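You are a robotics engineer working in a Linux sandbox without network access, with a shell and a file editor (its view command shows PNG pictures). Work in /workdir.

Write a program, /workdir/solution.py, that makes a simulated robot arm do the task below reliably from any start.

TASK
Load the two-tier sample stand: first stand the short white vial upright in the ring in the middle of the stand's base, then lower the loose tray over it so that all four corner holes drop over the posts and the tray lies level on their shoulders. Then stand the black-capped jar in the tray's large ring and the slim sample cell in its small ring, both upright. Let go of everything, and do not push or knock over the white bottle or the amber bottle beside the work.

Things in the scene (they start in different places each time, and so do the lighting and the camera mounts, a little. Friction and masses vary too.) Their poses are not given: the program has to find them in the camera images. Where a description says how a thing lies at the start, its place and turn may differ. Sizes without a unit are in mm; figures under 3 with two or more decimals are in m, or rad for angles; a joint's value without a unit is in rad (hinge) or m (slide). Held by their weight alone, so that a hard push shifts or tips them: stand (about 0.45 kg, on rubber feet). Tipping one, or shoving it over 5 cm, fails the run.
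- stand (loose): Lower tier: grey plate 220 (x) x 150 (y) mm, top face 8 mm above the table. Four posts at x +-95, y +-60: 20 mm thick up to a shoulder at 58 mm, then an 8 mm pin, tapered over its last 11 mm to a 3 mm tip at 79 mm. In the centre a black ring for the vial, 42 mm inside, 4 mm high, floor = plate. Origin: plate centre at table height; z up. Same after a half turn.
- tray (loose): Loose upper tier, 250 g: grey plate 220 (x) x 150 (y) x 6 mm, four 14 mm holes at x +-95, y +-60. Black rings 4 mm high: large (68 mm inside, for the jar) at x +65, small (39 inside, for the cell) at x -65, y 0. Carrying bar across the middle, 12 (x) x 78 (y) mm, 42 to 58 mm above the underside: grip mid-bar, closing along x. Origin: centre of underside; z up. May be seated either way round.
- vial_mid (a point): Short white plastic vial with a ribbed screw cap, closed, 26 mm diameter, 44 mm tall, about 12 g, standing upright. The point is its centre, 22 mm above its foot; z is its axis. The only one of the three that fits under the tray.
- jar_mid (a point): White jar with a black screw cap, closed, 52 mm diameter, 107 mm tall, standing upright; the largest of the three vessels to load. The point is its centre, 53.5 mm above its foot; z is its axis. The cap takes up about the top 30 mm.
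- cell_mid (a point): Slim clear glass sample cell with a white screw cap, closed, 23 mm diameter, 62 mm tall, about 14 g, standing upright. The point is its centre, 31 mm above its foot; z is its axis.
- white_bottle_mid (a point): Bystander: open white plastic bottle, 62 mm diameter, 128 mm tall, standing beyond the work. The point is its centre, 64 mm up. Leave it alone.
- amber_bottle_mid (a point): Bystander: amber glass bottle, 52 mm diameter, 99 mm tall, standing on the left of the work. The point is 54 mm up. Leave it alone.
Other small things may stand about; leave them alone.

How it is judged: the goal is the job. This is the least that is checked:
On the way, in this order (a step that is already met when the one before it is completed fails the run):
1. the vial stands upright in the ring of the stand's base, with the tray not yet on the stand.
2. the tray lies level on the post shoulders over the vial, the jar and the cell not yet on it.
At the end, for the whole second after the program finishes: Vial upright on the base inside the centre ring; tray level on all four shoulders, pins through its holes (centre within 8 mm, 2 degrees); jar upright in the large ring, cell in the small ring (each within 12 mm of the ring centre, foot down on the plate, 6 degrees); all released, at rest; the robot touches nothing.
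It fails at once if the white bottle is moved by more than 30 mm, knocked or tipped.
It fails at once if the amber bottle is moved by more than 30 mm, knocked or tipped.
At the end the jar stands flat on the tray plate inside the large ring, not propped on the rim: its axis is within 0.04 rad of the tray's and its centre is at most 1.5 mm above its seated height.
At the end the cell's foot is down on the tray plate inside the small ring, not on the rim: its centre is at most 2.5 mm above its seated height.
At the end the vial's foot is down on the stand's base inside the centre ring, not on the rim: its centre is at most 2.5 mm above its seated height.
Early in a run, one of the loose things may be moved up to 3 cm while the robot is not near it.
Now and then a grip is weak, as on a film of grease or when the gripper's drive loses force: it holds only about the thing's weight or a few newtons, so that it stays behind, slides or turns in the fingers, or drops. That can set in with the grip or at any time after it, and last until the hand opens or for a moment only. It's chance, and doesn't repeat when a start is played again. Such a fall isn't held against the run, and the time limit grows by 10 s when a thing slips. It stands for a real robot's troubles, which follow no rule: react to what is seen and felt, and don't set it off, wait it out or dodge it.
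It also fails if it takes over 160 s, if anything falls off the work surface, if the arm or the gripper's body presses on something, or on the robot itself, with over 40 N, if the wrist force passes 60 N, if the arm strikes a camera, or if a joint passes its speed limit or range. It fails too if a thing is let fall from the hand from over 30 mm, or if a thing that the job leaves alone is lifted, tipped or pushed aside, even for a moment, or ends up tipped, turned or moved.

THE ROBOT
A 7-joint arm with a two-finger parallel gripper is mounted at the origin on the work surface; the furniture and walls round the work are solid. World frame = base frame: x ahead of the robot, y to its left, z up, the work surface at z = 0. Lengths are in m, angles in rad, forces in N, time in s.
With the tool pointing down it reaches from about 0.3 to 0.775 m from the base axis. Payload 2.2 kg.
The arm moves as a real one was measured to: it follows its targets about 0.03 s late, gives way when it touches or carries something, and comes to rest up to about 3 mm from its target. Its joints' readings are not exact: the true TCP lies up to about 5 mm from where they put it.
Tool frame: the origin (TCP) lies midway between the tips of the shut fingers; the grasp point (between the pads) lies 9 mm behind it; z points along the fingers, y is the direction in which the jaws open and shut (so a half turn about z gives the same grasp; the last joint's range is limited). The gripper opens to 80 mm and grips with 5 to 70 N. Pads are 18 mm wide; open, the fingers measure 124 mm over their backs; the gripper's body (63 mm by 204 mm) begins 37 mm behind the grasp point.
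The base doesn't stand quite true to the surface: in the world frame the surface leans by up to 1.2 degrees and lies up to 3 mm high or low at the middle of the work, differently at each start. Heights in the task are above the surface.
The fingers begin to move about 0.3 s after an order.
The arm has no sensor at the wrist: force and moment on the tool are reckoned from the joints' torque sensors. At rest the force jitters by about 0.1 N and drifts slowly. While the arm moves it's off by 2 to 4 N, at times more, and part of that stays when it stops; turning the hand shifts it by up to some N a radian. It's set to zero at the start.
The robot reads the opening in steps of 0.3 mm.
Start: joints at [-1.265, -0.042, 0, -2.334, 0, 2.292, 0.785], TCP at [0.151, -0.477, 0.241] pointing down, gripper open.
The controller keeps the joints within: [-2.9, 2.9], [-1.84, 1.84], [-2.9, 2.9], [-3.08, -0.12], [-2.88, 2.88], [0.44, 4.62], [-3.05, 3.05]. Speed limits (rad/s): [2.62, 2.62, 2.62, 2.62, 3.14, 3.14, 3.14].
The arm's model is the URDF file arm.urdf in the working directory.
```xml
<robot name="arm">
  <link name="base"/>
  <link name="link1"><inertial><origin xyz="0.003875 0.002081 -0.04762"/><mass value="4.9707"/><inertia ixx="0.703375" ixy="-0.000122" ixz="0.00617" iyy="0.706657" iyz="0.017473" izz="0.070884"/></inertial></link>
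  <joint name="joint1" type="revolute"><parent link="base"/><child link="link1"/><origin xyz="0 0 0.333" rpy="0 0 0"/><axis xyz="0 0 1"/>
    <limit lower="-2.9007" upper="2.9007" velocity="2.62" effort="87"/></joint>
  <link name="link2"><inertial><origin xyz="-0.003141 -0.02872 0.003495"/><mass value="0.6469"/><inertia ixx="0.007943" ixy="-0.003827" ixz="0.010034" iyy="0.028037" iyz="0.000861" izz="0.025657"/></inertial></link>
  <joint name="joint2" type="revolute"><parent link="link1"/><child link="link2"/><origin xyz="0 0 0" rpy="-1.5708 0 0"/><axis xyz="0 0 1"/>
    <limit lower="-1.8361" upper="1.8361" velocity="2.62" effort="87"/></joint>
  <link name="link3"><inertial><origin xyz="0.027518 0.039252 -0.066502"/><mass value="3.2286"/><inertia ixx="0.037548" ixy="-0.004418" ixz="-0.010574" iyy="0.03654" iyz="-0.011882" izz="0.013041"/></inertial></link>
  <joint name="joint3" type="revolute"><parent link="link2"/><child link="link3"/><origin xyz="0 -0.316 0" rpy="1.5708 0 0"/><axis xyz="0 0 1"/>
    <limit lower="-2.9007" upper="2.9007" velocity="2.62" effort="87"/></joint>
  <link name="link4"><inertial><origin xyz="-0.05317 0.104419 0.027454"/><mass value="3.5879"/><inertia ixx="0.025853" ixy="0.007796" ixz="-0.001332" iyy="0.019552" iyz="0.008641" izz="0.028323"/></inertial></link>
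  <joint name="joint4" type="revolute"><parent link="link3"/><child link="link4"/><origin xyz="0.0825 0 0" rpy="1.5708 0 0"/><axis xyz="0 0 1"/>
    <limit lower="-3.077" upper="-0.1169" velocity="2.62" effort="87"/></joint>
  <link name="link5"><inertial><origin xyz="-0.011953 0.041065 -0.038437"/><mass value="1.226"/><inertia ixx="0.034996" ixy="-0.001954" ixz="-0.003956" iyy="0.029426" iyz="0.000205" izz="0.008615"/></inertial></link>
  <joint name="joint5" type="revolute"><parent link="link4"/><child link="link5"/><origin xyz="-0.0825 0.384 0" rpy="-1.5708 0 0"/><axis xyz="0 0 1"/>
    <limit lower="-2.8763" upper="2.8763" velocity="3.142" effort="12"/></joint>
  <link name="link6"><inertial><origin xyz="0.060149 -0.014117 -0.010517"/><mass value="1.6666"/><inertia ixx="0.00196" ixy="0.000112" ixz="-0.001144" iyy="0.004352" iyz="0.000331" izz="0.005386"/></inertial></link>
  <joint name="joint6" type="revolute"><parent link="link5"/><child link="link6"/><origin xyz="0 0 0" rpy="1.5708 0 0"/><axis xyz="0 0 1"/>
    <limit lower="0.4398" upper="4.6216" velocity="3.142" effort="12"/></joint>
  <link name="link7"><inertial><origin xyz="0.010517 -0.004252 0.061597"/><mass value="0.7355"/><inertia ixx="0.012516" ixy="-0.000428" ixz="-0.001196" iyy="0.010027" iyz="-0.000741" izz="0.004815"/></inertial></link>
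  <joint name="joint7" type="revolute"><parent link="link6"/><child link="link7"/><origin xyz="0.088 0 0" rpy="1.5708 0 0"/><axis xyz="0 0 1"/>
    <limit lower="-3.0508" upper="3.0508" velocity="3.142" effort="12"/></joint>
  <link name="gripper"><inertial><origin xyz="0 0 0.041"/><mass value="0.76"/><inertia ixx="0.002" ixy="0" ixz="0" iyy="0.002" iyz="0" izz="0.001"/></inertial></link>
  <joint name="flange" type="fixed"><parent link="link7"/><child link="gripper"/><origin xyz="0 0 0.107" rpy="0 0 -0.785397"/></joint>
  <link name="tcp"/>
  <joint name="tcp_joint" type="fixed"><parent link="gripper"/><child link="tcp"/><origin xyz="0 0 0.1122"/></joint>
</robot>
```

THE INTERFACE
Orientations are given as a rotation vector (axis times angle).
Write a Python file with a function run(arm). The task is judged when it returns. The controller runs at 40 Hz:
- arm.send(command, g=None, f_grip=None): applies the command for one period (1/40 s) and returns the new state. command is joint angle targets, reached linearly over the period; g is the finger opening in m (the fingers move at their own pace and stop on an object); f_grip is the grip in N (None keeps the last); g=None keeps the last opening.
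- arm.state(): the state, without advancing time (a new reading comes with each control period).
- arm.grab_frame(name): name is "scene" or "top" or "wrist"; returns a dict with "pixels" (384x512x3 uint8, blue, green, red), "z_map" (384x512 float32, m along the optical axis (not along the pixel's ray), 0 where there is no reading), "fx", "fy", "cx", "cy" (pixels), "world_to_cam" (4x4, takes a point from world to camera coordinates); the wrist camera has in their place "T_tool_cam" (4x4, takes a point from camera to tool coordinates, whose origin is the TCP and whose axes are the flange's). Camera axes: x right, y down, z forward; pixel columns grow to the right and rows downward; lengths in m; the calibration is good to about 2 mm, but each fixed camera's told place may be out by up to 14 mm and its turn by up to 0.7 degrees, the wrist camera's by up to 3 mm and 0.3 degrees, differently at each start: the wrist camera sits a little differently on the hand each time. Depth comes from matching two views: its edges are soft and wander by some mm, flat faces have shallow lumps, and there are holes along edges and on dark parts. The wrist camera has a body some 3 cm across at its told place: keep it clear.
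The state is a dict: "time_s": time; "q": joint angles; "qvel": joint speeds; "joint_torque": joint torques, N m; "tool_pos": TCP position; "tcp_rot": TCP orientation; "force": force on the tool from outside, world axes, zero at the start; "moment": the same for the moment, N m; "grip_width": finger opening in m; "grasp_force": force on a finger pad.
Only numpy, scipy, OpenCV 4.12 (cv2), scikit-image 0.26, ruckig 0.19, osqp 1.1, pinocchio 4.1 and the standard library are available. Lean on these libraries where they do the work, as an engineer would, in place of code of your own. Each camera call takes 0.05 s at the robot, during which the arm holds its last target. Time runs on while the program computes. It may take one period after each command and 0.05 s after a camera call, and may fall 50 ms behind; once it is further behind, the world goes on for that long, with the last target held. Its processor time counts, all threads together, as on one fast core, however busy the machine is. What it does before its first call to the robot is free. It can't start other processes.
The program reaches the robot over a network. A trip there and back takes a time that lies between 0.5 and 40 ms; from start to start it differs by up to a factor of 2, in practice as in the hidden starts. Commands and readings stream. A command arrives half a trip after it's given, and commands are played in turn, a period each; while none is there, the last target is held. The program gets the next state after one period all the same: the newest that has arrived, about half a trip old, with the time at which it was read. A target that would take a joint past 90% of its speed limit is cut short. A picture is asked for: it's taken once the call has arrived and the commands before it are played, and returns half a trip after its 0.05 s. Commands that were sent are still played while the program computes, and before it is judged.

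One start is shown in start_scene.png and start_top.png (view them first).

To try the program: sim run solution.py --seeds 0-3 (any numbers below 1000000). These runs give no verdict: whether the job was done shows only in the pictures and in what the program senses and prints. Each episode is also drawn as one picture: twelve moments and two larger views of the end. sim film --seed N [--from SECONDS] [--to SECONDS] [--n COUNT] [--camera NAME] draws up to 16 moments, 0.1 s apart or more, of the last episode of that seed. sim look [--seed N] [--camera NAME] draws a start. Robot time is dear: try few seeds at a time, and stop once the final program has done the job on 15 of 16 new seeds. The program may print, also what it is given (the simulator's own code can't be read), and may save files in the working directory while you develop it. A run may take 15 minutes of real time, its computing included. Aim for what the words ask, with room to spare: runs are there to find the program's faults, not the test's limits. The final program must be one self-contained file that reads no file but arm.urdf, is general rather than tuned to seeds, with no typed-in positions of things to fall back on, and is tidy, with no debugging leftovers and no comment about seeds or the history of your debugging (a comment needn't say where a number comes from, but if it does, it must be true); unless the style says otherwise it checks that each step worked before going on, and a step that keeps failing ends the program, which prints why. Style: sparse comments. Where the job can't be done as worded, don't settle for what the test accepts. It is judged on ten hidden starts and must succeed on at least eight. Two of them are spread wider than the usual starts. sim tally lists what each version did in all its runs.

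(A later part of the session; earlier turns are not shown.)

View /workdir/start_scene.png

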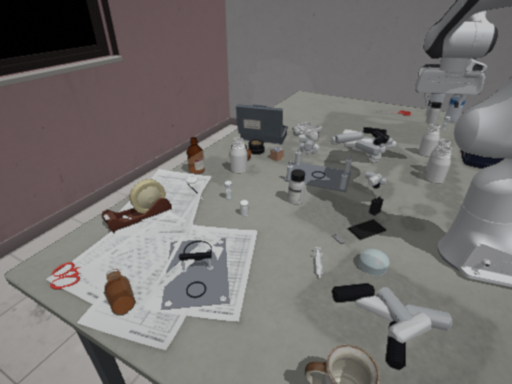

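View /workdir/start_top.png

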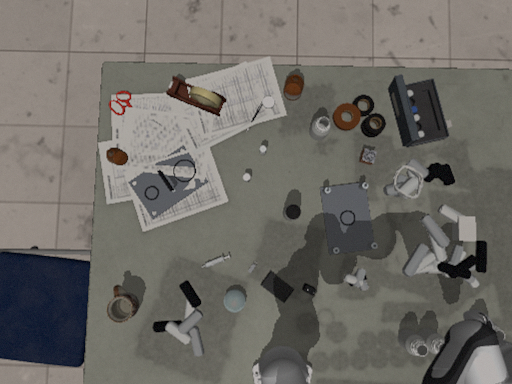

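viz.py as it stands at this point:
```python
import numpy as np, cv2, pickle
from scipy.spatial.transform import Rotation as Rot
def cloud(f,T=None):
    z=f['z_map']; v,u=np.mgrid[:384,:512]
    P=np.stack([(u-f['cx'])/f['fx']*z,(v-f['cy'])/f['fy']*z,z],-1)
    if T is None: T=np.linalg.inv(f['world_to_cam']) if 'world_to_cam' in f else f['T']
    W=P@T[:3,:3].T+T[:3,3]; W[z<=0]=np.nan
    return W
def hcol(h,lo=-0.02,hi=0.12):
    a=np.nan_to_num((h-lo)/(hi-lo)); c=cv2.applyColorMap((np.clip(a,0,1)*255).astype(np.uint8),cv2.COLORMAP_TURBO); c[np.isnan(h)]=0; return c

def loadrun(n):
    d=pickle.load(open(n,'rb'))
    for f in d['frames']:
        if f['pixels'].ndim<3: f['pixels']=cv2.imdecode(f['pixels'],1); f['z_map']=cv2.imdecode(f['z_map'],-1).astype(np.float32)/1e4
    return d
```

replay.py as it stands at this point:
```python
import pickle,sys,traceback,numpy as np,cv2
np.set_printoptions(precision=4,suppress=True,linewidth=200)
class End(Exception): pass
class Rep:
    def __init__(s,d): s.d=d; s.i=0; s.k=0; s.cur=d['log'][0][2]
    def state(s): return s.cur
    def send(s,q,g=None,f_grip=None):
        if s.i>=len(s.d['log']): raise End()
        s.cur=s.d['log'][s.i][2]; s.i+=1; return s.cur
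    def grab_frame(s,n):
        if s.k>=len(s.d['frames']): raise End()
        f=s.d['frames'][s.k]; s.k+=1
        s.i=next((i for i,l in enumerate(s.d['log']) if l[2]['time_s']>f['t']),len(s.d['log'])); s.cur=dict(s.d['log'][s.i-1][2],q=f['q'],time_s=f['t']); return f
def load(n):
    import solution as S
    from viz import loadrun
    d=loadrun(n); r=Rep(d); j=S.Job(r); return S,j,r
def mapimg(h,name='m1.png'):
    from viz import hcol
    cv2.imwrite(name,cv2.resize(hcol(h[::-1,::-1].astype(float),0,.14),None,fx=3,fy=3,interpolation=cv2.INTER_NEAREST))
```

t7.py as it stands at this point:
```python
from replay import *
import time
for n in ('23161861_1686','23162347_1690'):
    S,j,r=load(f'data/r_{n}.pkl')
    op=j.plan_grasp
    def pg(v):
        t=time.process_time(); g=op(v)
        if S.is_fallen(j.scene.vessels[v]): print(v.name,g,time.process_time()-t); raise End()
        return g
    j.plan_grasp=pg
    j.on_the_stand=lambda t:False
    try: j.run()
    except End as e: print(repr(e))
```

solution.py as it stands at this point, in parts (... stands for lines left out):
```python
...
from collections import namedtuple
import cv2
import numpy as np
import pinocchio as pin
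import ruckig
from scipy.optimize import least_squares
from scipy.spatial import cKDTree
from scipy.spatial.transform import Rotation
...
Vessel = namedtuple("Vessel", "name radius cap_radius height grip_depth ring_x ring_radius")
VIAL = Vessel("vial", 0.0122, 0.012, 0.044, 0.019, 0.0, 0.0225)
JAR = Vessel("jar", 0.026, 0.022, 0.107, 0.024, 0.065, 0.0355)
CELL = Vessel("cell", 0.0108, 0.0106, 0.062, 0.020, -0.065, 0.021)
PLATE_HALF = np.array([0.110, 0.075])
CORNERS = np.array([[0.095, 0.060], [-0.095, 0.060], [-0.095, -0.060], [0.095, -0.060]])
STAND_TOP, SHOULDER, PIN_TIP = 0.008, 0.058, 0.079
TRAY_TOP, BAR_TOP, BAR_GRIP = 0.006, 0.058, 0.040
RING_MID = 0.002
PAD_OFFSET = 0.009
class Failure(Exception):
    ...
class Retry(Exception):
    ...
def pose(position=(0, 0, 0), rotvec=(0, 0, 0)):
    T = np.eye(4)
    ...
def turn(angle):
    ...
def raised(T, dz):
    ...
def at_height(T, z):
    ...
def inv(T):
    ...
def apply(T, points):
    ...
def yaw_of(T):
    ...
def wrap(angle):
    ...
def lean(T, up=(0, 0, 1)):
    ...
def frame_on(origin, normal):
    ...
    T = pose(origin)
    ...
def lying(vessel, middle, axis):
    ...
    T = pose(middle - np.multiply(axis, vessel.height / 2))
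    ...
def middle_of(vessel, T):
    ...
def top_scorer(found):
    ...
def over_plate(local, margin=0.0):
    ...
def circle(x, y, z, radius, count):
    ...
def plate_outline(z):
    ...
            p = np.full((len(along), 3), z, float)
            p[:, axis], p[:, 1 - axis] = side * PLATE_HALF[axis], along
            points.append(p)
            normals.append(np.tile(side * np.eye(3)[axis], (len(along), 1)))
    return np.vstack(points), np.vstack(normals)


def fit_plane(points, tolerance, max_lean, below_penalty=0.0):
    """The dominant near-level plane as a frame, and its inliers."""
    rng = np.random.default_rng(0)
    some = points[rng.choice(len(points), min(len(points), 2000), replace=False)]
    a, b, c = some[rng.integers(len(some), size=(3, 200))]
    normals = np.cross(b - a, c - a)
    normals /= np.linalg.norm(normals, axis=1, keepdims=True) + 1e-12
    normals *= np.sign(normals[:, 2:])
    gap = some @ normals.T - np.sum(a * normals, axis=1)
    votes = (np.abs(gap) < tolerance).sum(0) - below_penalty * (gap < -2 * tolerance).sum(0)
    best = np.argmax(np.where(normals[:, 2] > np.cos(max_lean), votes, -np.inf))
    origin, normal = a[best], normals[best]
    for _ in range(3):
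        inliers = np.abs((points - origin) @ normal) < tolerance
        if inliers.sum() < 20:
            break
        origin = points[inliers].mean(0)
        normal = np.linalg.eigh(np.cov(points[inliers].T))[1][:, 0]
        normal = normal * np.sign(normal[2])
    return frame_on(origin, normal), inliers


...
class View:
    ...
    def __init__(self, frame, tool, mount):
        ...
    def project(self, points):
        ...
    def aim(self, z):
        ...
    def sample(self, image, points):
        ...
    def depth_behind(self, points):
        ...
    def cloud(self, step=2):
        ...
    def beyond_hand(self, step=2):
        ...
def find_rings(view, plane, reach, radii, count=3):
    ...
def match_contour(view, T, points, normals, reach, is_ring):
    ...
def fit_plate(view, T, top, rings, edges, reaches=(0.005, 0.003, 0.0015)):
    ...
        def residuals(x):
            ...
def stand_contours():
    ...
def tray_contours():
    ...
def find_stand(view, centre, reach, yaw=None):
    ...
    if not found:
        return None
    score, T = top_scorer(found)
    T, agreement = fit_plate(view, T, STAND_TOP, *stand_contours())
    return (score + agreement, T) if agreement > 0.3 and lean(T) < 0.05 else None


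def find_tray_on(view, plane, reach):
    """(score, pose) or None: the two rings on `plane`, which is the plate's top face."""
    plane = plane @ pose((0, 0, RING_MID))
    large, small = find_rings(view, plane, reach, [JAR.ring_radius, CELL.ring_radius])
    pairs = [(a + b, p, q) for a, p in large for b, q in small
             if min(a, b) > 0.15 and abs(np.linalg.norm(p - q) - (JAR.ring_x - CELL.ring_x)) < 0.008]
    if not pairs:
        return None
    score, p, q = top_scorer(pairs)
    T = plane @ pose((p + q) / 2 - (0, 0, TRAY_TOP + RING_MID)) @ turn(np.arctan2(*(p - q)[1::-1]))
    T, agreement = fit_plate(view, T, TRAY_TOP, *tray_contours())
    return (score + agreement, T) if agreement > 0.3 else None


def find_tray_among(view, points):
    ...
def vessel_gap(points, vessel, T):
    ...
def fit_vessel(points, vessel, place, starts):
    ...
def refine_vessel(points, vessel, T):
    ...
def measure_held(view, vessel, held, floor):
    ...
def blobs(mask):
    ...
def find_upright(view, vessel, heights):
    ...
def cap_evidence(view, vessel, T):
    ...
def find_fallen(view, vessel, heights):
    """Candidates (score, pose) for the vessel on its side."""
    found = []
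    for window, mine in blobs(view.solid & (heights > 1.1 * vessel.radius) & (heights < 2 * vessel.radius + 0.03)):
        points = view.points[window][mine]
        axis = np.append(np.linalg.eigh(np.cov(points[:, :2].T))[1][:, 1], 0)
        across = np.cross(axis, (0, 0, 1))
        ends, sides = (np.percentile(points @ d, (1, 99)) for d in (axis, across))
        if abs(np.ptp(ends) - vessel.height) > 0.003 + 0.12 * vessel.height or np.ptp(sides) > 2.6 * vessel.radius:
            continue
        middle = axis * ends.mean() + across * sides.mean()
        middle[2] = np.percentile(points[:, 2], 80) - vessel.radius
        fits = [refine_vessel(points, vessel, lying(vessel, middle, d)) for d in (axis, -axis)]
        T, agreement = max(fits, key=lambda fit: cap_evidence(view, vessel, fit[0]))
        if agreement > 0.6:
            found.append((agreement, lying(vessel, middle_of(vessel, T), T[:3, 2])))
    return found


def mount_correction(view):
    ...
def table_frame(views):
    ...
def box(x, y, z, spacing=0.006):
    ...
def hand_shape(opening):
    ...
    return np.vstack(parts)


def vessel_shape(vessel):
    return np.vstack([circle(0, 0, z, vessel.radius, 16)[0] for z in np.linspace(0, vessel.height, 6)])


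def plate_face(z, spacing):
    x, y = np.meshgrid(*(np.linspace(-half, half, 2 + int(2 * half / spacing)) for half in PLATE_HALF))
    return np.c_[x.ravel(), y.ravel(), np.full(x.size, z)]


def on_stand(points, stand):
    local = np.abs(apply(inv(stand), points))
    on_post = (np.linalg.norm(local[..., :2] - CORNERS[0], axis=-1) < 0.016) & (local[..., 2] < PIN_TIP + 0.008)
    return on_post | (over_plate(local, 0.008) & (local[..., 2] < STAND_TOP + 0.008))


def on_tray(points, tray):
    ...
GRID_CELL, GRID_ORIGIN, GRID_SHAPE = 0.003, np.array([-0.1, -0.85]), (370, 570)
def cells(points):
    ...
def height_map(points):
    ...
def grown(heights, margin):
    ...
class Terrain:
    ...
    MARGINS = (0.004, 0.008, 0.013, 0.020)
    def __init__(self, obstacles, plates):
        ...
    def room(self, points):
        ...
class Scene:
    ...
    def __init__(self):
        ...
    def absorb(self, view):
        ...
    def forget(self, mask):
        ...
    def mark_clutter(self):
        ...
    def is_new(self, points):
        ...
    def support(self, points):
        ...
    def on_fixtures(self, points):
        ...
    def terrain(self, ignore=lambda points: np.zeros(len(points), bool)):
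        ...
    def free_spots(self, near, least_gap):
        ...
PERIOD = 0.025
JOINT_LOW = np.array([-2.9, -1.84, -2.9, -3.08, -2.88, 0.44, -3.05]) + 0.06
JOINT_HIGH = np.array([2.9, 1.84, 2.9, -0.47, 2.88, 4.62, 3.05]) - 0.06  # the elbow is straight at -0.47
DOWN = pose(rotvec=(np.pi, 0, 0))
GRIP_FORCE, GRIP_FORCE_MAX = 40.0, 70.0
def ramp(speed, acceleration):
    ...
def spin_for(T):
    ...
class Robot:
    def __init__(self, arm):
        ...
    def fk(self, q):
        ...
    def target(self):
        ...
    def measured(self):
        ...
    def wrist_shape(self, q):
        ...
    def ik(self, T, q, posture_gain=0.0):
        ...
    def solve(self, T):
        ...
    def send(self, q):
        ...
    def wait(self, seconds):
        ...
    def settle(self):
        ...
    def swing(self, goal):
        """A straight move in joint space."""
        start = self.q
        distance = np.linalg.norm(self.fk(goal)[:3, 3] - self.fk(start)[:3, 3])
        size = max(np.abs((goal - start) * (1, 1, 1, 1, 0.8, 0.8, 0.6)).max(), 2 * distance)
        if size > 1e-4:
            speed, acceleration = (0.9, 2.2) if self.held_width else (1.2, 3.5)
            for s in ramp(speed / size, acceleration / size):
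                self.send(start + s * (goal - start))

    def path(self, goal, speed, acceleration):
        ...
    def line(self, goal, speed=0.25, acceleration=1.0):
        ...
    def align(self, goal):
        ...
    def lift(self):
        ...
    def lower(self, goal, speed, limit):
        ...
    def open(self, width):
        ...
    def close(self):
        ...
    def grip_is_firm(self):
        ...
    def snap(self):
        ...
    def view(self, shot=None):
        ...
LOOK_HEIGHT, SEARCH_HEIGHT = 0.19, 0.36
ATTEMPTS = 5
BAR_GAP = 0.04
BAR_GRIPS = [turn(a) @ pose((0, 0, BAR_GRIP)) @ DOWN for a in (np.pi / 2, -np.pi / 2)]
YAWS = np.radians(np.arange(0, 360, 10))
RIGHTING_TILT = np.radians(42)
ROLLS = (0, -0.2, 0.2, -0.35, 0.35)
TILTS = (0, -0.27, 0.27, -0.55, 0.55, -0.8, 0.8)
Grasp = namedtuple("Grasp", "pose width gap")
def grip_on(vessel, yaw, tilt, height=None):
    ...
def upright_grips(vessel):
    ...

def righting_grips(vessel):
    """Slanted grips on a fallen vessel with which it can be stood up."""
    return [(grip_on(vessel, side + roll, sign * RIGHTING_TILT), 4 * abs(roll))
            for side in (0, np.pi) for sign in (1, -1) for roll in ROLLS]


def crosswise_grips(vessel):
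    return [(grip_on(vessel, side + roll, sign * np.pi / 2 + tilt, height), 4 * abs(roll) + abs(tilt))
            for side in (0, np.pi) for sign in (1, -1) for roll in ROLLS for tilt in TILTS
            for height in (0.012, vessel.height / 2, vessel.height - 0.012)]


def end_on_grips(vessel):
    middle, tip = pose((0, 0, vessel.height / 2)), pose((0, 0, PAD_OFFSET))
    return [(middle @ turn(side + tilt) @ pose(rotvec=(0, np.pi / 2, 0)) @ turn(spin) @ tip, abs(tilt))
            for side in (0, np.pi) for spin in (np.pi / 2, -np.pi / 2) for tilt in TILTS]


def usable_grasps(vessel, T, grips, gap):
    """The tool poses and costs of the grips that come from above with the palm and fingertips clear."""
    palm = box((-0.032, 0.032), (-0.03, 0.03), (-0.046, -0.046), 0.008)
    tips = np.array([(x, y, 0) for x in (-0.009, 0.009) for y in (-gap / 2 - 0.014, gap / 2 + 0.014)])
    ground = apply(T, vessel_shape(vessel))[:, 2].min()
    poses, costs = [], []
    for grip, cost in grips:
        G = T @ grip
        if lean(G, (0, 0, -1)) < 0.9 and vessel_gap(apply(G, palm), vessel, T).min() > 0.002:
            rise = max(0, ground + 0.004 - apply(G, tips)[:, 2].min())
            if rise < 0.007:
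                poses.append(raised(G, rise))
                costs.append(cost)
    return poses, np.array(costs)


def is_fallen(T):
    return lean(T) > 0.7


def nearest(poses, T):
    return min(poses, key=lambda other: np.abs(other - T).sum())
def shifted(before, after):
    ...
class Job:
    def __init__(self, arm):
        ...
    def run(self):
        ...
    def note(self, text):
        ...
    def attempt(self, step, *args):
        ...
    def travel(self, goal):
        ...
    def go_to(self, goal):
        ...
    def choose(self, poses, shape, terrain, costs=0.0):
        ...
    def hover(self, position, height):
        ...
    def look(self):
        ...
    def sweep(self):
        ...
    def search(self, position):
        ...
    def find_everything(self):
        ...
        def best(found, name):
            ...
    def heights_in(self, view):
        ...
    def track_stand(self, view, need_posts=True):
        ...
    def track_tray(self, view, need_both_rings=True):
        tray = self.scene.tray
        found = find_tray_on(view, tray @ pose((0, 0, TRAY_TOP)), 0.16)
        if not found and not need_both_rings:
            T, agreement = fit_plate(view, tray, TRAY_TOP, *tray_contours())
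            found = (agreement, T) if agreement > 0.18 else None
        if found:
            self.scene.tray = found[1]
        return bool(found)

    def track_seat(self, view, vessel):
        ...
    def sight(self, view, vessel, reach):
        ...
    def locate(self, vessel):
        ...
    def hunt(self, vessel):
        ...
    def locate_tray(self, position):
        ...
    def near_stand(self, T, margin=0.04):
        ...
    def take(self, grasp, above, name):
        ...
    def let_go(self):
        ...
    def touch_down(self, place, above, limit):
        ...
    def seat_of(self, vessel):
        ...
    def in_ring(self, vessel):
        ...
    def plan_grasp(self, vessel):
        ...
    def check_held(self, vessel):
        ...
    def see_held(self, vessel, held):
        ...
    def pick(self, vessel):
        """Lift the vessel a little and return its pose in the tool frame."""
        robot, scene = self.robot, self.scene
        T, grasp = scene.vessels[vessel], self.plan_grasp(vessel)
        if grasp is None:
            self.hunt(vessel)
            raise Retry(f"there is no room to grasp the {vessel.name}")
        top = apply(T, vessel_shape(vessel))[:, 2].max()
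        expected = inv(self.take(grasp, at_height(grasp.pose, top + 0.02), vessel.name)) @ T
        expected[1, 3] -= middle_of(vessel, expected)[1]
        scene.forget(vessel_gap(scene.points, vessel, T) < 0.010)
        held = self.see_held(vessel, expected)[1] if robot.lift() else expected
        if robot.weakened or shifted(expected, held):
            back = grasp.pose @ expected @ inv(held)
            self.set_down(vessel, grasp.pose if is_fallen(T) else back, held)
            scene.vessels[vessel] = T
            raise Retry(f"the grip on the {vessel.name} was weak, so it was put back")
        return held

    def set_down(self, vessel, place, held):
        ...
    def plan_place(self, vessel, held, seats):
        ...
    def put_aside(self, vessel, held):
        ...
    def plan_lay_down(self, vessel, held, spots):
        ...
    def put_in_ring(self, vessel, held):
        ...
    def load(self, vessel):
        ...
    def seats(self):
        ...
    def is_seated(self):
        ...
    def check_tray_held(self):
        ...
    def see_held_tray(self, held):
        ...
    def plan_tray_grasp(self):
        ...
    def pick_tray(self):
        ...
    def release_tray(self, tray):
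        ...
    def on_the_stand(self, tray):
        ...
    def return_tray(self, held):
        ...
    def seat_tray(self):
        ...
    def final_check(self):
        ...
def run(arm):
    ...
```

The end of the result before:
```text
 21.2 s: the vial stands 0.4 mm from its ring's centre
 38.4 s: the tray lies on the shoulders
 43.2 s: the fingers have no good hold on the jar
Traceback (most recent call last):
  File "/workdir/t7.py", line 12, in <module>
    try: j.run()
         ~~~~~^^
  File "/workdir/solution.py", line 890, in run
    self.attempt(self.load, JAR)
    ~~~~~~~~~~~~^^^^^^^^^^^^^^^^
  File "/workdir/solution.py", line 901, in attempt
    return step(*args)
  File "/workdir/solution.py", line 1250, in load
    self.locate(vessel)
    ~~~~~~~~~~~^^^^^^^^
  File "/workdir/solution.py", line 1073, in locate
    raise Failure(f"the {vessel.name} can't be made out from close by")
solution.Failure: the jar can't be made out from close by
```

```bash
cd /workdir; rm -f data/r_*.pkl queue/*; q(){ echo "$2" > queue/$1.json; }; q a '{"vial":[2.0]}'; q b '{"cell":[2.2]}'; q c '{"jar":[2.6]}'; q d '{"tray":[2.3]}'; sim run dev.py --seeds 2,8,9,10
```

```text
seed 2: ran (32.67 s, 3.3 s of it while the program computed)
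  peaks (forces smoothed over 0.04 s; joint_speed as a share of its limit): {'wrist_N': 3.47, 'joint_speed': 0.42}
  printed:
    {'vial': [2.0]}
    /workdir/data/r_23674998_1951.pkl
       INJECT drop vial at 15.7
       WEAK vial t=17.24 since=3.55 gf=0.0 z=0.042
     18.7 s: the vial slipped out of the fingers
     20.2 s: found the vial again, fallen
     21.5 s: standing the vial up
     23.0 s: there is no room to grasp the vial
     24.3 s: standing the vial up
     25.7 s: there is no room to grasp the vial
     27.0 s: standing the vial up
     28.5 s: there is no room to grasp the vial
     29.8 s: standing the vial up
     31.2 s: there is no room to grasp the vial
    Traceback (most recent call last):
      File "/workdir/dev.py", line 31, in run
        try: r.job.run()
             ~~~~~~~~~^^
      File "solution.py", line 888, in run
        self.attempt(self.load, VIAL)
        ~~~~~~~~~~~~^^^^^^^^^^^^^^^^^
      File "solution.py", line 905, in attempt
        raise Failure(f"{why}, after {ATTEMPTS} attempts")
    Failure: there is no room to grasp the vial, after 5 attempts
seed 8: ran (67.69 s, 4.31 s of it while the program computed)
  peaks (forces smoothed over 0.04 s; joint_speed as a share of its limit): {'wrist_N': 5.01, 'joint_speed': 0.64}
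  printed:
    {'jar': [2.6]}
    /workdir/data/r_23675634_1953.pkl
     22.2 s: the vial stands 0.5 mm from its ring's centre
     38.7 s: the tray lies on the shoulders
       INJECT drop jar at 45.9
       WEAK jar t=47.40 since=4.12 gf=0.0 z=0.211
     49.5 s: the jar slipped out of the fingers
     52.6 s: found the jar again, fallen
    /workdir/dev.py", line 31, in run
        try: r.job.run()
             ~~~~~~~~~^^
      File "solution.py", line 890, in run
        self.attempt(self.load, JAR)
        ~~~~~~~~~~~~^^^^^^^^^^^^^^^^
      File "solution.py", line 901, in attempt
        return step(*args)
      File "solution.py", line 1250, in load
        self.locate(vessel)
        ~~~~~~~~~~~^^^^^^^^
      File "solution.py", line 1073, in locate
        raise Failure(f"the {vessel.name} can't be made out from close by")
    Failure: the jar can't be made out from close by
seed 9: ran (96.9 s, 5.08 s of it while the program computed)
  peaks (forces smoothed over 0.04 s; joint_speed as a share of its limit): {'wrist_N': 5.41, 'joint_speed': 0.63}
  printed:
    {'cell': [2.2]}
    /workdir/data/r_23675395_1956.pkl
       WEAK vial t=13.58 since=0.05 gf=16.8 z=0.027
     15.8 s: the grip on the vial was weak, so it was put back
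     27.8 s: the vial stands 0.2 mm from its ring's centre
       WEAK tray t=33.98 since=0.02 gf=22.5 z=0.045
     36.1 s: the grip on the tray was weak, so it was put back
     54.1 s: the tray lies on the shoulders
     66.4 s: the jar stands 0.9 mm from its ring's centre
       INJECT drop cell at 72.9
       WEAK cell t=74.43 since=3.73 gf=0.0 z=0.120
     75.3 s: the cell slipped out of the fingers
     77.2 s: found the cell again, fallen
     78.5 s: standing the cell up
     80.0 s: there is no room to grasp the cell
    rkdir/dev.py", line 31, in run
        try: r.job.run()
             ~~~~~~~~~^^
      File "solution.py", line 891, in run
        self.attempt(self.load, CELL)
        ~~~~~~~~~~~~^^^^^^^^^^^^^^^^^
      File "solution.py", line 901, in attempt
        return step(*args)
      File "solution.py", line 1250, in load
        self.locate(vessel)
        ~~~~~~~~~~~^^^^^^^^
      File "solution.py", line 1073, in locate
        raise Failure(f"the {vessel.name} can't be made out from close by")
    Failure: the cell can't be made out from close by
seed 10: ran (77.33 s, 5.17 s of it while the program computed)
  peaks (forces smoothed over 0.04 s; joint_speed as a share of its limit): {'wrist_N': 4.87, 'joint_speed': 0.64}
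  printed:
    {'tray': [2.3]}
    /workdir/data/r_23675643_1954.pkl
     22.7 s: the vial stands 1.3 mm from its ring's centre
       INJECT drop tray at 31.5
       WEAK tray t=33.02 since=3.84 gf=0.0 z=0.184
     35.0 s: the tray slipped out of the fingers
     40.6 s: found the tray again
     57.1 s: the tray lies on the shoulders
     63.2 s: standing the jar up
     64.7 s: there is no room to grasp the jar
     66.0 s: standing the jar up
     67.5 s: there is no room to grasp the jar
     68.8 s: standing the jar up
     70.3 s: there is no room to grasp the jar
     71.6 s: standing the jar up
     73.0 s: there is no room to grasp the jar
     74.4 s: standing the jar up
     75.8 s: there is no room to grasp the jar
    Traceback (most recent call last):
      File "/workdir/dev.py", line 31, in run
        try: r.job.run()
             ~~~~~~~~~^^
      File "solution.py", line 890, in run
        self.attempt(self.load, JAR)
        ~~~~~~~~~~~~^^^^^^^^^^^^^^^^
      File "solution.py", line 905, in attempt
        raise Failure(f"{why}, after {ATTEMPTS} attempts")
    Failure: there is no room to grasp the jar, after 5 attempts
seed 2 drawn, picture: /workdir/pics/film_19_2.png
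seed 8 drawn, picture: /workdir/pics/film_19_8.png
seed 9 drawn, picture: /workdir/pics/film_19_9.png
seed 10 drawn, picture: /workdir/pics/film_19_10.png
4 run
```

```bash
cd /workdir; cat > sheet2.py <<'E'
import sys
from viz import *
ims=[]
for spec in sys.argv[1:]:
    import glob
    n,a,b=spec.split(':'); d=loadrun(glob.glob(f'data/r_*{n}.pkl')[0])
    for i,f in enumerate(d['frames']):
        if float(a)<f['t']<float(b):
            im=cv2.convertScaleAbs(f['pixels'],alpha=1.3); cv2.putText(im,f"{n} #{i} t={f['t']:.1f}",(5,20),0,.7,(0,255,255),2); ims.append(im)
n=4 if len(ims)<=16 else 5
while len(ims)%n: ims.append(ims[0]*0)
im=np.vstack([np.hstack(ims[i:i+n]) for i in range(0,len(ims),n)])
cv2.imwrite('m1.png',cv2.resize(im,None,fx=1800/im.shape[1],fy=1800/im.shape[1],interpolation=cv2.INTER_AREA))
E
python3 sheet2.py 1951:19:22 1953:50:59 1956:76:86 1954:35:41 1954:61:65
```

View /workdir/m1.png

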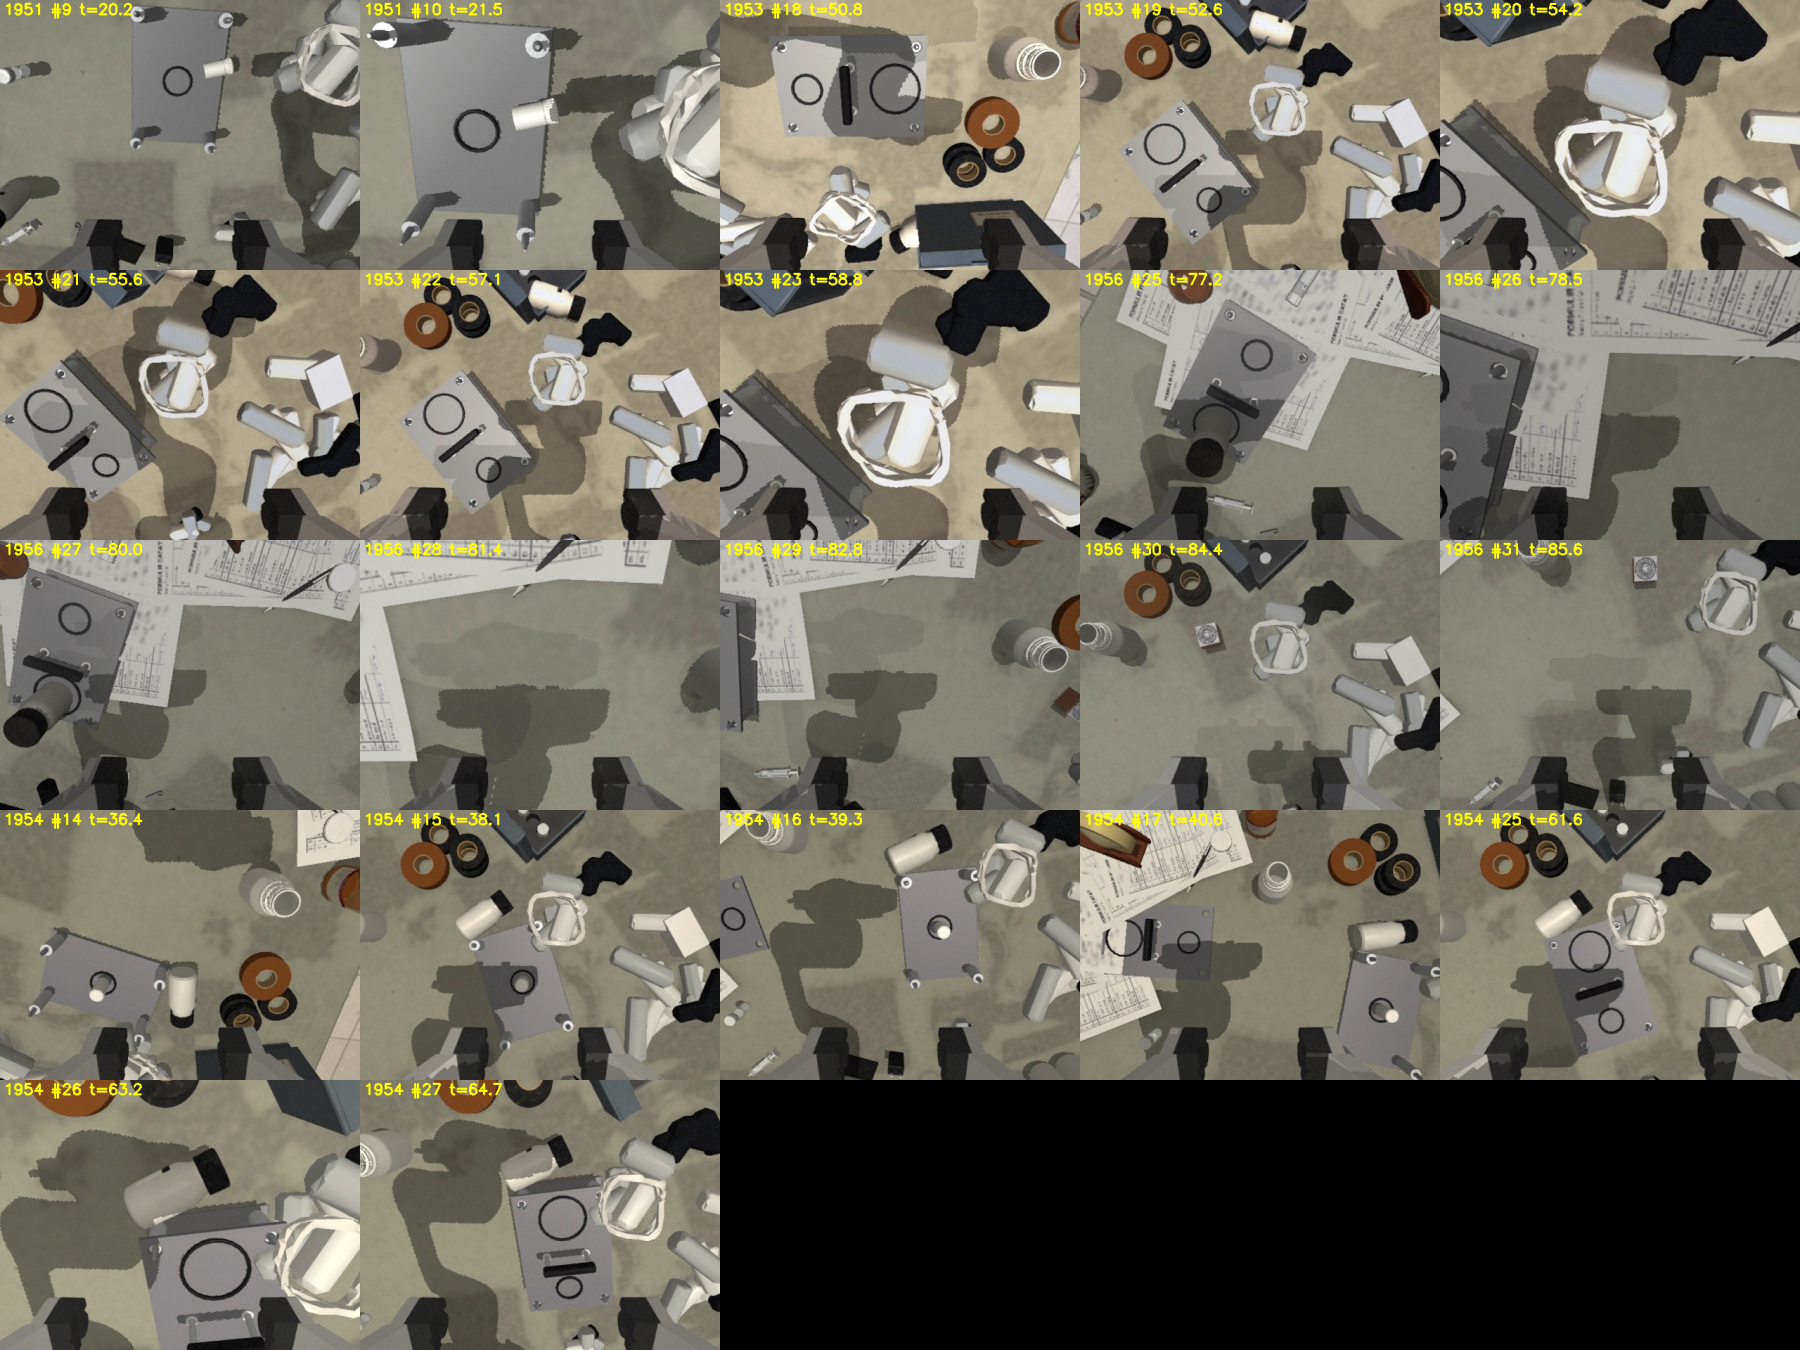

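```bash
cd /workdir; cat > t7.py <<'E'
from replay import *
import time,glob
for k,n in enumerate(('1951','1956','1954')):
    S,j,r=load(glob.glob(f'data/r_*{n}.pkl')[0])
    op=j.plan_grasp; os_=j.sight
    def sight(view,v,reach):
        ok=os_(view,v,reach); T=j.scene.vessels[v]
        if ok and S.is_fallen(T): print(r.cur['time_s'],v.name,S.middle_of(v,T),T[:3,2])
        return ok
    j.sight=sight
    def pg(v):
        T=j.scene.vessels[v]
        if S.is_fallen(T):
            terrain=j.scene.terrain(lambda p:S.vessel_gap(p,v,T)<.007)
            i,jj=S.cells(T[:3,3]); from viz import hcol
            ims.append(cv2.resize(hcol(terrain.heights[i-60:i+60,jj-60:jj+60][::-1,::-1].astype(float),0,.14),None,fx=5,fy=5,interpolation=0))
            for g,w in ((S.righting_grips,2*v.radius),(S.crosswise_grips,2*v.radius),(S.end_on_grips,v.height)):
              for sl in (.024,.012):
                gap=min(w+sl,.08); P,c=S.usable_grasps(v,T,g(v),gap)
                if P:
                    pts=np.array([S.apply(G,S.hand_shape(gap)) for G in P]); room=terrain.room(pts)
                    print(g.__name__,sl,len(P),np.bincount(room),'plateok',np.all(pts[...,2]>terrain.plates[S.cells(pts)]+.001,axis=1).sum(),'ik',sum(j.robot.solve(S.raised(G,.1)) is not None for G,x in zip(P,room) if x))
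                else: print(g.__name__,'none usable')
            raise End()
        return op(v)
    j.plan_grasp=pg
    if k==0: ims=[]
    try: j.run()
    except End as e: print(repr(e))
cv2.imwrite('m1.png',np.hstack(ims))
E
OMP_NUM_THREADS=1 python3 t7.py
```

View /workdir/m1.png

```text
 18.7 s: the vial slipped out of the fingers
20.175 vial [ 0.5972 -0.2327  0.0216] [ 0.022  -0.9997 -0.0069]
 20.2 s: found the vial again, fallen
21.5333 vial [ 0.5971 -0.2335  0.0227] [ 0.0667 -0.9978 -0.0007]
 21.5 s: standing the vial up
righting_grips 0.024 2 [2] plateok 1 ik 0
righting_grips 0.012 2 [2] plateok 1 ik 0
crosswise_grips 0.024 42 [42] plateok 39 ik 0
crosswise_grips 0.012 42 [42] plateok 39 ik 0
end_on_grips 0.024 14 [14] plateok 14 ik 0
end_on_grips 0.012 14 [14] plateok 14 ik 0
End()
 15.8 s: the grip on the vial was weak, so it was put back
 27.8 s: the vial stands 0.1 mm from its ring's centre
 36.1 s: the grip on the tray was weak, so it was put back
 54.1 s: the tray lies on the shoulders
 66.4 s: the jar stands 0.8 mm from its ring's centre
 75.3 s: the cell slipped out of the fingers
77.15 cell [0.7166 0.2463 0.0021] [ 0.454  -0.891  -0.0029]
 77.2 s: found the cell again, fallen
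78.5167 cell [0.7071 0.2639 0.0023] [-0.1669  0.9858  0.0157]
 78.5 s: standing the cell up
righting_grips 0.024 2 [2] plateok 0 ik 0
righting_grips 0.012 2 [2] plateok 0 ik 0
crosswise_grips 0.024 38 [38] plateok 0 ik 0
crosswise_grips 0.012 38 [38] plateok 0 ik 0
end_on_grips 0.024 14 [14] plateok 0 ik 0
end_on_grips 0.012 14 [14] plateok 0 ik 0
End()
 22.7 s: the vial stands 1.3 mm from its ring's centre
 35.0 s: the tray slipped out of the fingers
 40.6 s: found the tray again
 57.1 s: the tray lies on the shoulders
61.6083 jar [ 0.6704 -0.251   0.0256] [ 0.1196 -0.9927 -0.0145]
63.2333 jar [ 0.6693 -0.2503  0.0282] [ 0.1373 -0.9904 -0.0133]
 63.2 s: standing the jar up
righting_grips 0.024 6 [6] plateok 0 ik 0
righting_grips 0.012 6 [6] plateok 0 ik 0
crosswise_grips 0.024 92 [92] plateok 0 ik 0
crosswise_grips 0.012 100 [100] plateok 0 ik 0
end_on_grips 0.024 14 [14] plateok 0 ik 0
end_on_grips 0.012 14 [14] plateok 0 ik 0
End()
```

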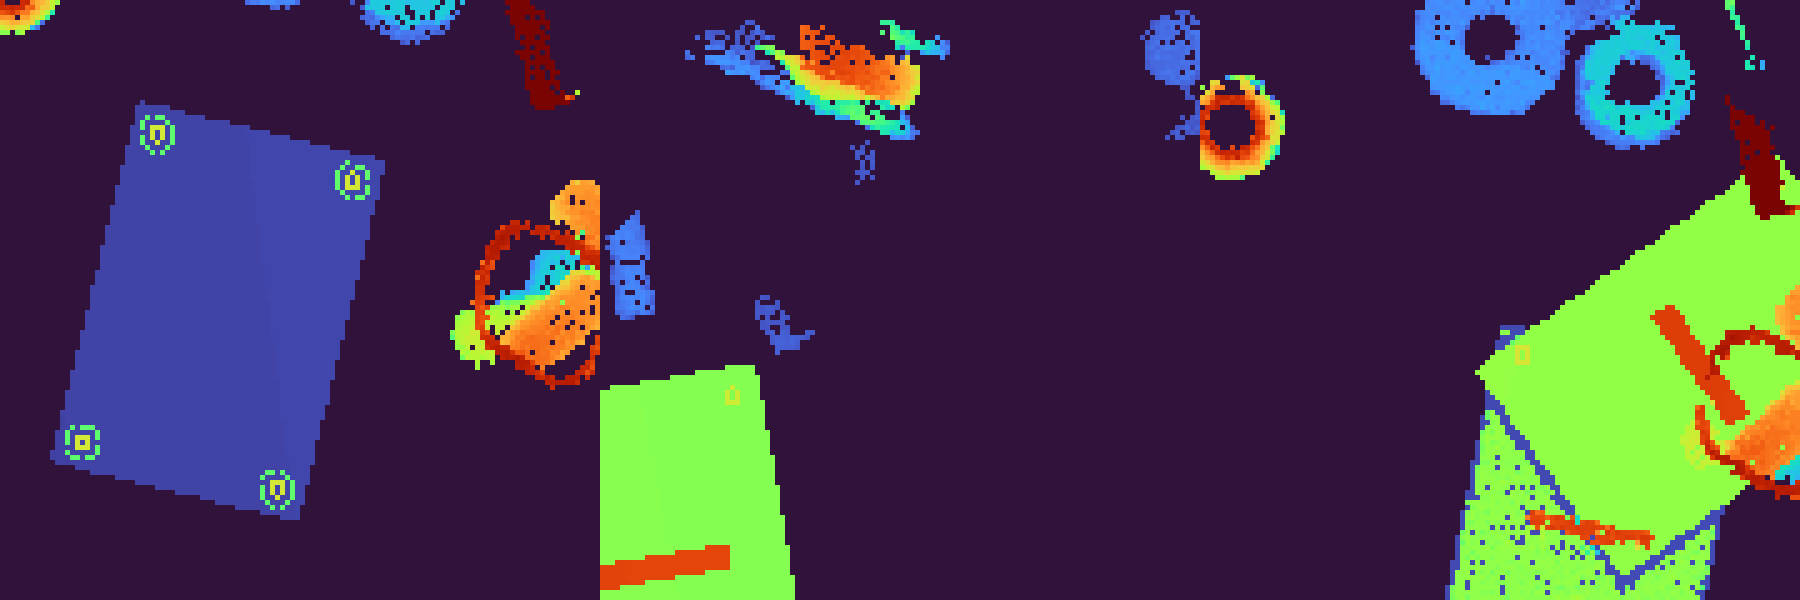

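```bash
cd /workdir; cp solution.py old.py; python3 - <<'E'
s=open('solution.py').read()
def rep(a,b,n=1):
    global s
    assert s.count(a)==n,(a,s.count(a)); s=s.replace(a,b)
def between(a,b,new):
    global s
    i=s.index(a); j=s.index(b,i); s=s[:i]+new+s[j:]
rep('''    T, agreement = fit_plate(view, T, TRAY_TOP, *tray_contours())
    return (score + agreement, T) if agreement > 0.3 else None
''','''    found = fit_tray(view, T, 0.4)
    return found and (score + found[0], found[1])
''')
rep("if min(a, b) > 0.15 and","if min(a, b) > 0.2 and")
rep('''def find_tray_on(''','''def fit_tray(view, T, least_agreement):
    """(score, pose) or None; the depth must not show anything behind the plate or the bar."""
    T, agreement = fit_plate(view, T, TRAY_TOP, *tray_contours())
    face = plate_face(TRAY_TOP, 0.015) * (0.9, 0.85, 1)
    bar = np.linspace((0, -0.03, BAR_TOP), (0, 0.03, BAR_TOP), 20)
    holes = [np.mean(view.depth_behind(apply(T, part)) > 0.02) for part in (face, bar)]
    return (agreement, T) if agreement > least_agreement and holes[0] < 0.05 and holes[1] < 0.5 else None


def find_tray_on(''')
rep('''            T, agreement = fit_plate(view, tray, TRAY_TOP, *tray_contours())
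            found = (agreement, T) if agreement > 0.18 else None
''','''            found = fit_tray(view, tray, 0.18)
''')
i=s.index('def plate_face('); j=s.index('def on_stand('); blk=s[i:j]; s=s[:i]+s[j:]
rep('def fit_plane(',blk+'def fit_plane(')
rep('''        if agreement > 0.6:
            found.append((agreement, lying''','''        if agreement > 0.6 and np.percentile(heights[window][mine], 80) > 2 * vessel.radius - 0.005:
            found.append((agreement, lying''')
between('def crosswise_grips(','def end_on_grips(','''def crosswise_grips(vessel):
    """Grips across a fallen vessel, or somewhat askew, which the closing pads straighten."""
    square = [(grip_on(vessel, side + roll, sign * np.pi / 2 + tilt, height), 4 * abs(roll) + abs(tilt))
              for side in (0, np.pi) for sign in (1, -1) for roll in ROLLS for tilt in TILTS
              for height in (0.012, vessel.height / 2, vessel.height - 0.012)]
    askew = [(grip_on(vessel, side, sign * np.pi / 2 + tilt, vessel.height / 2) @ turn(skew), 1 + 4 * abs(skew))
             for side in (0, np.pi) for sign in (1, -1) for tilt in TILTS[:3] for skew in (-0.5, -0.3, 0.3, 0.5)]
    return square + askew


''')
rep('''def is_fallen(''','''def squared_up(vessel, held):
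    """The pose in the tool frame once the pads have centred and straightened the vessel."""
    axis = held[:3, 2]
    straight = axis * ((0, 1, 0) if abs(axis[1]) > 0.7 else (1, 0, 1))
    pads = pose((0, 0, -PAD_OFFSET))
    held = pads @ pose(rotvec=Rotation.align_vectors([straight], [axis])[0].as_rotvec()) @ inv(pads) @ held
    return pose((0, -middle_of(vessel, held)[1], 0)) @ held


def is_fallen(''')
rep('''        expected = inv(self.take(grasp, at_height(grasp.pose, top + 0.02), vessel.name)) @ T
        expected[1, 3] -= middle_of(vessel, expected)[1]
''','''        expected = squared_up(vessel, inv(self.take(grasp, at_height(grasp.pose, top + 0.02), vessel.name)) @ T)
''')
rep('''        if lean(G, (0, 0, -1)) < 0.9 and vessel_gap(apply(G, palm), vessel, T).min() > 0.002:''','''        if lean(G, (0, 0, -1)) < 0.9 and vessel_gap(apply(G, hand), vessel, T).min() > 0.002:''')
rep('''    palm = box((-0.032, 0.032), (-0.03, 0.03), (-0.046, -0.046), 0.008)
''','''    pads = [(x, y, z) for x in (-0.009, 0.009) for y in (-gap / 2, gap / 2) for z in (0, -0.009, -0.018)]
    hand = np.vstack([box((-0.032, 0.032), (-0.03, 0.03), (-0.046, -0.046), 0.008), pads])
''')
rep("with the palm and fingertips clear","with the palm and fingers clear")
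rep('''        size = max(np.abs((goal - start) * (1, 1, 1, 1, 0.8, 0.8, 0.6)).max(), 2 * distance)
        if size > 1e-4:
            speed, acceleration = (0.9, 2.2) if self.held_width else (1.2, 3.5)
''','''        size = max(np.abs((goal - start) * (1, 1, 1, 1, 0.7, 0.7, 0.5)).max(), 2 * distance)
        if size > 1e-4:
            speed, acceleration = (0.6, 1.8) if self.held_width else (1.2, 3.5)
''')
open('solution.py','w').write(s)
E
cat > t8.py <<'E'
from replay import *
import glob, old, solution as N
for n in ('1951','1953','1956','1954'):
    from viz import loadrun
    d=loadrun(glob.glob(f'data/r_*{n}.pkl')[0]); r=Rep(d); j=old.Job(r)
    of=old.find_tray_on if n=='1951' else of
    def ft(view,plane,reach):
        a=of(view,plane,reach); b=N.find_tray_on(view,plane,reach)
        if (a is None)!=(b is None): print(n,r.cur['time_s'],'old',a and (round(a[0],2),a[1][:3,3]),'new',b and b[0])
        return a
    old.find_tray_on=ft
    op=j.plan_grasp
    def pg(v):
        if old.is_fallen(j.scene.vessels[v]) and n=='1951':
            g=N.Job.plan_grasp(j,v); print(g); raise End()
        return op(v)
    j.plan_grasp=pg; j.note=lambda t:None
    try: j.run()
    except Exception as e: print(repr(e))
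E
OMP_NUM_THREADS=1 python3 t8.py
```

```text
Grasp(pose=array([[ 0.3563, -0.9342,  0.0178,  0.5973],
       [-0.8991, -0.348 , -0.2655, -0.2359],
       [ 0.2542,  0.0786, -0.9639,  0.0198],
       [ 0.    ,  0.    ,  0.    ,  1.    ]]), width=0.024, gap=0.0484)
End()
Failure("the jar can't be made out from close by")
1956 93.95 old (np.float64(1.07), array([0.5488, 0.3748, 0.0593])) new None
Failure("the cell can't be made out from close by")
1954 63.2333 old (np.float64(1.73), array([ 0.62  , -0.3191,  0.0612])) new None
Failure('there is no room to grasp the jar, after 5 attempts')
```

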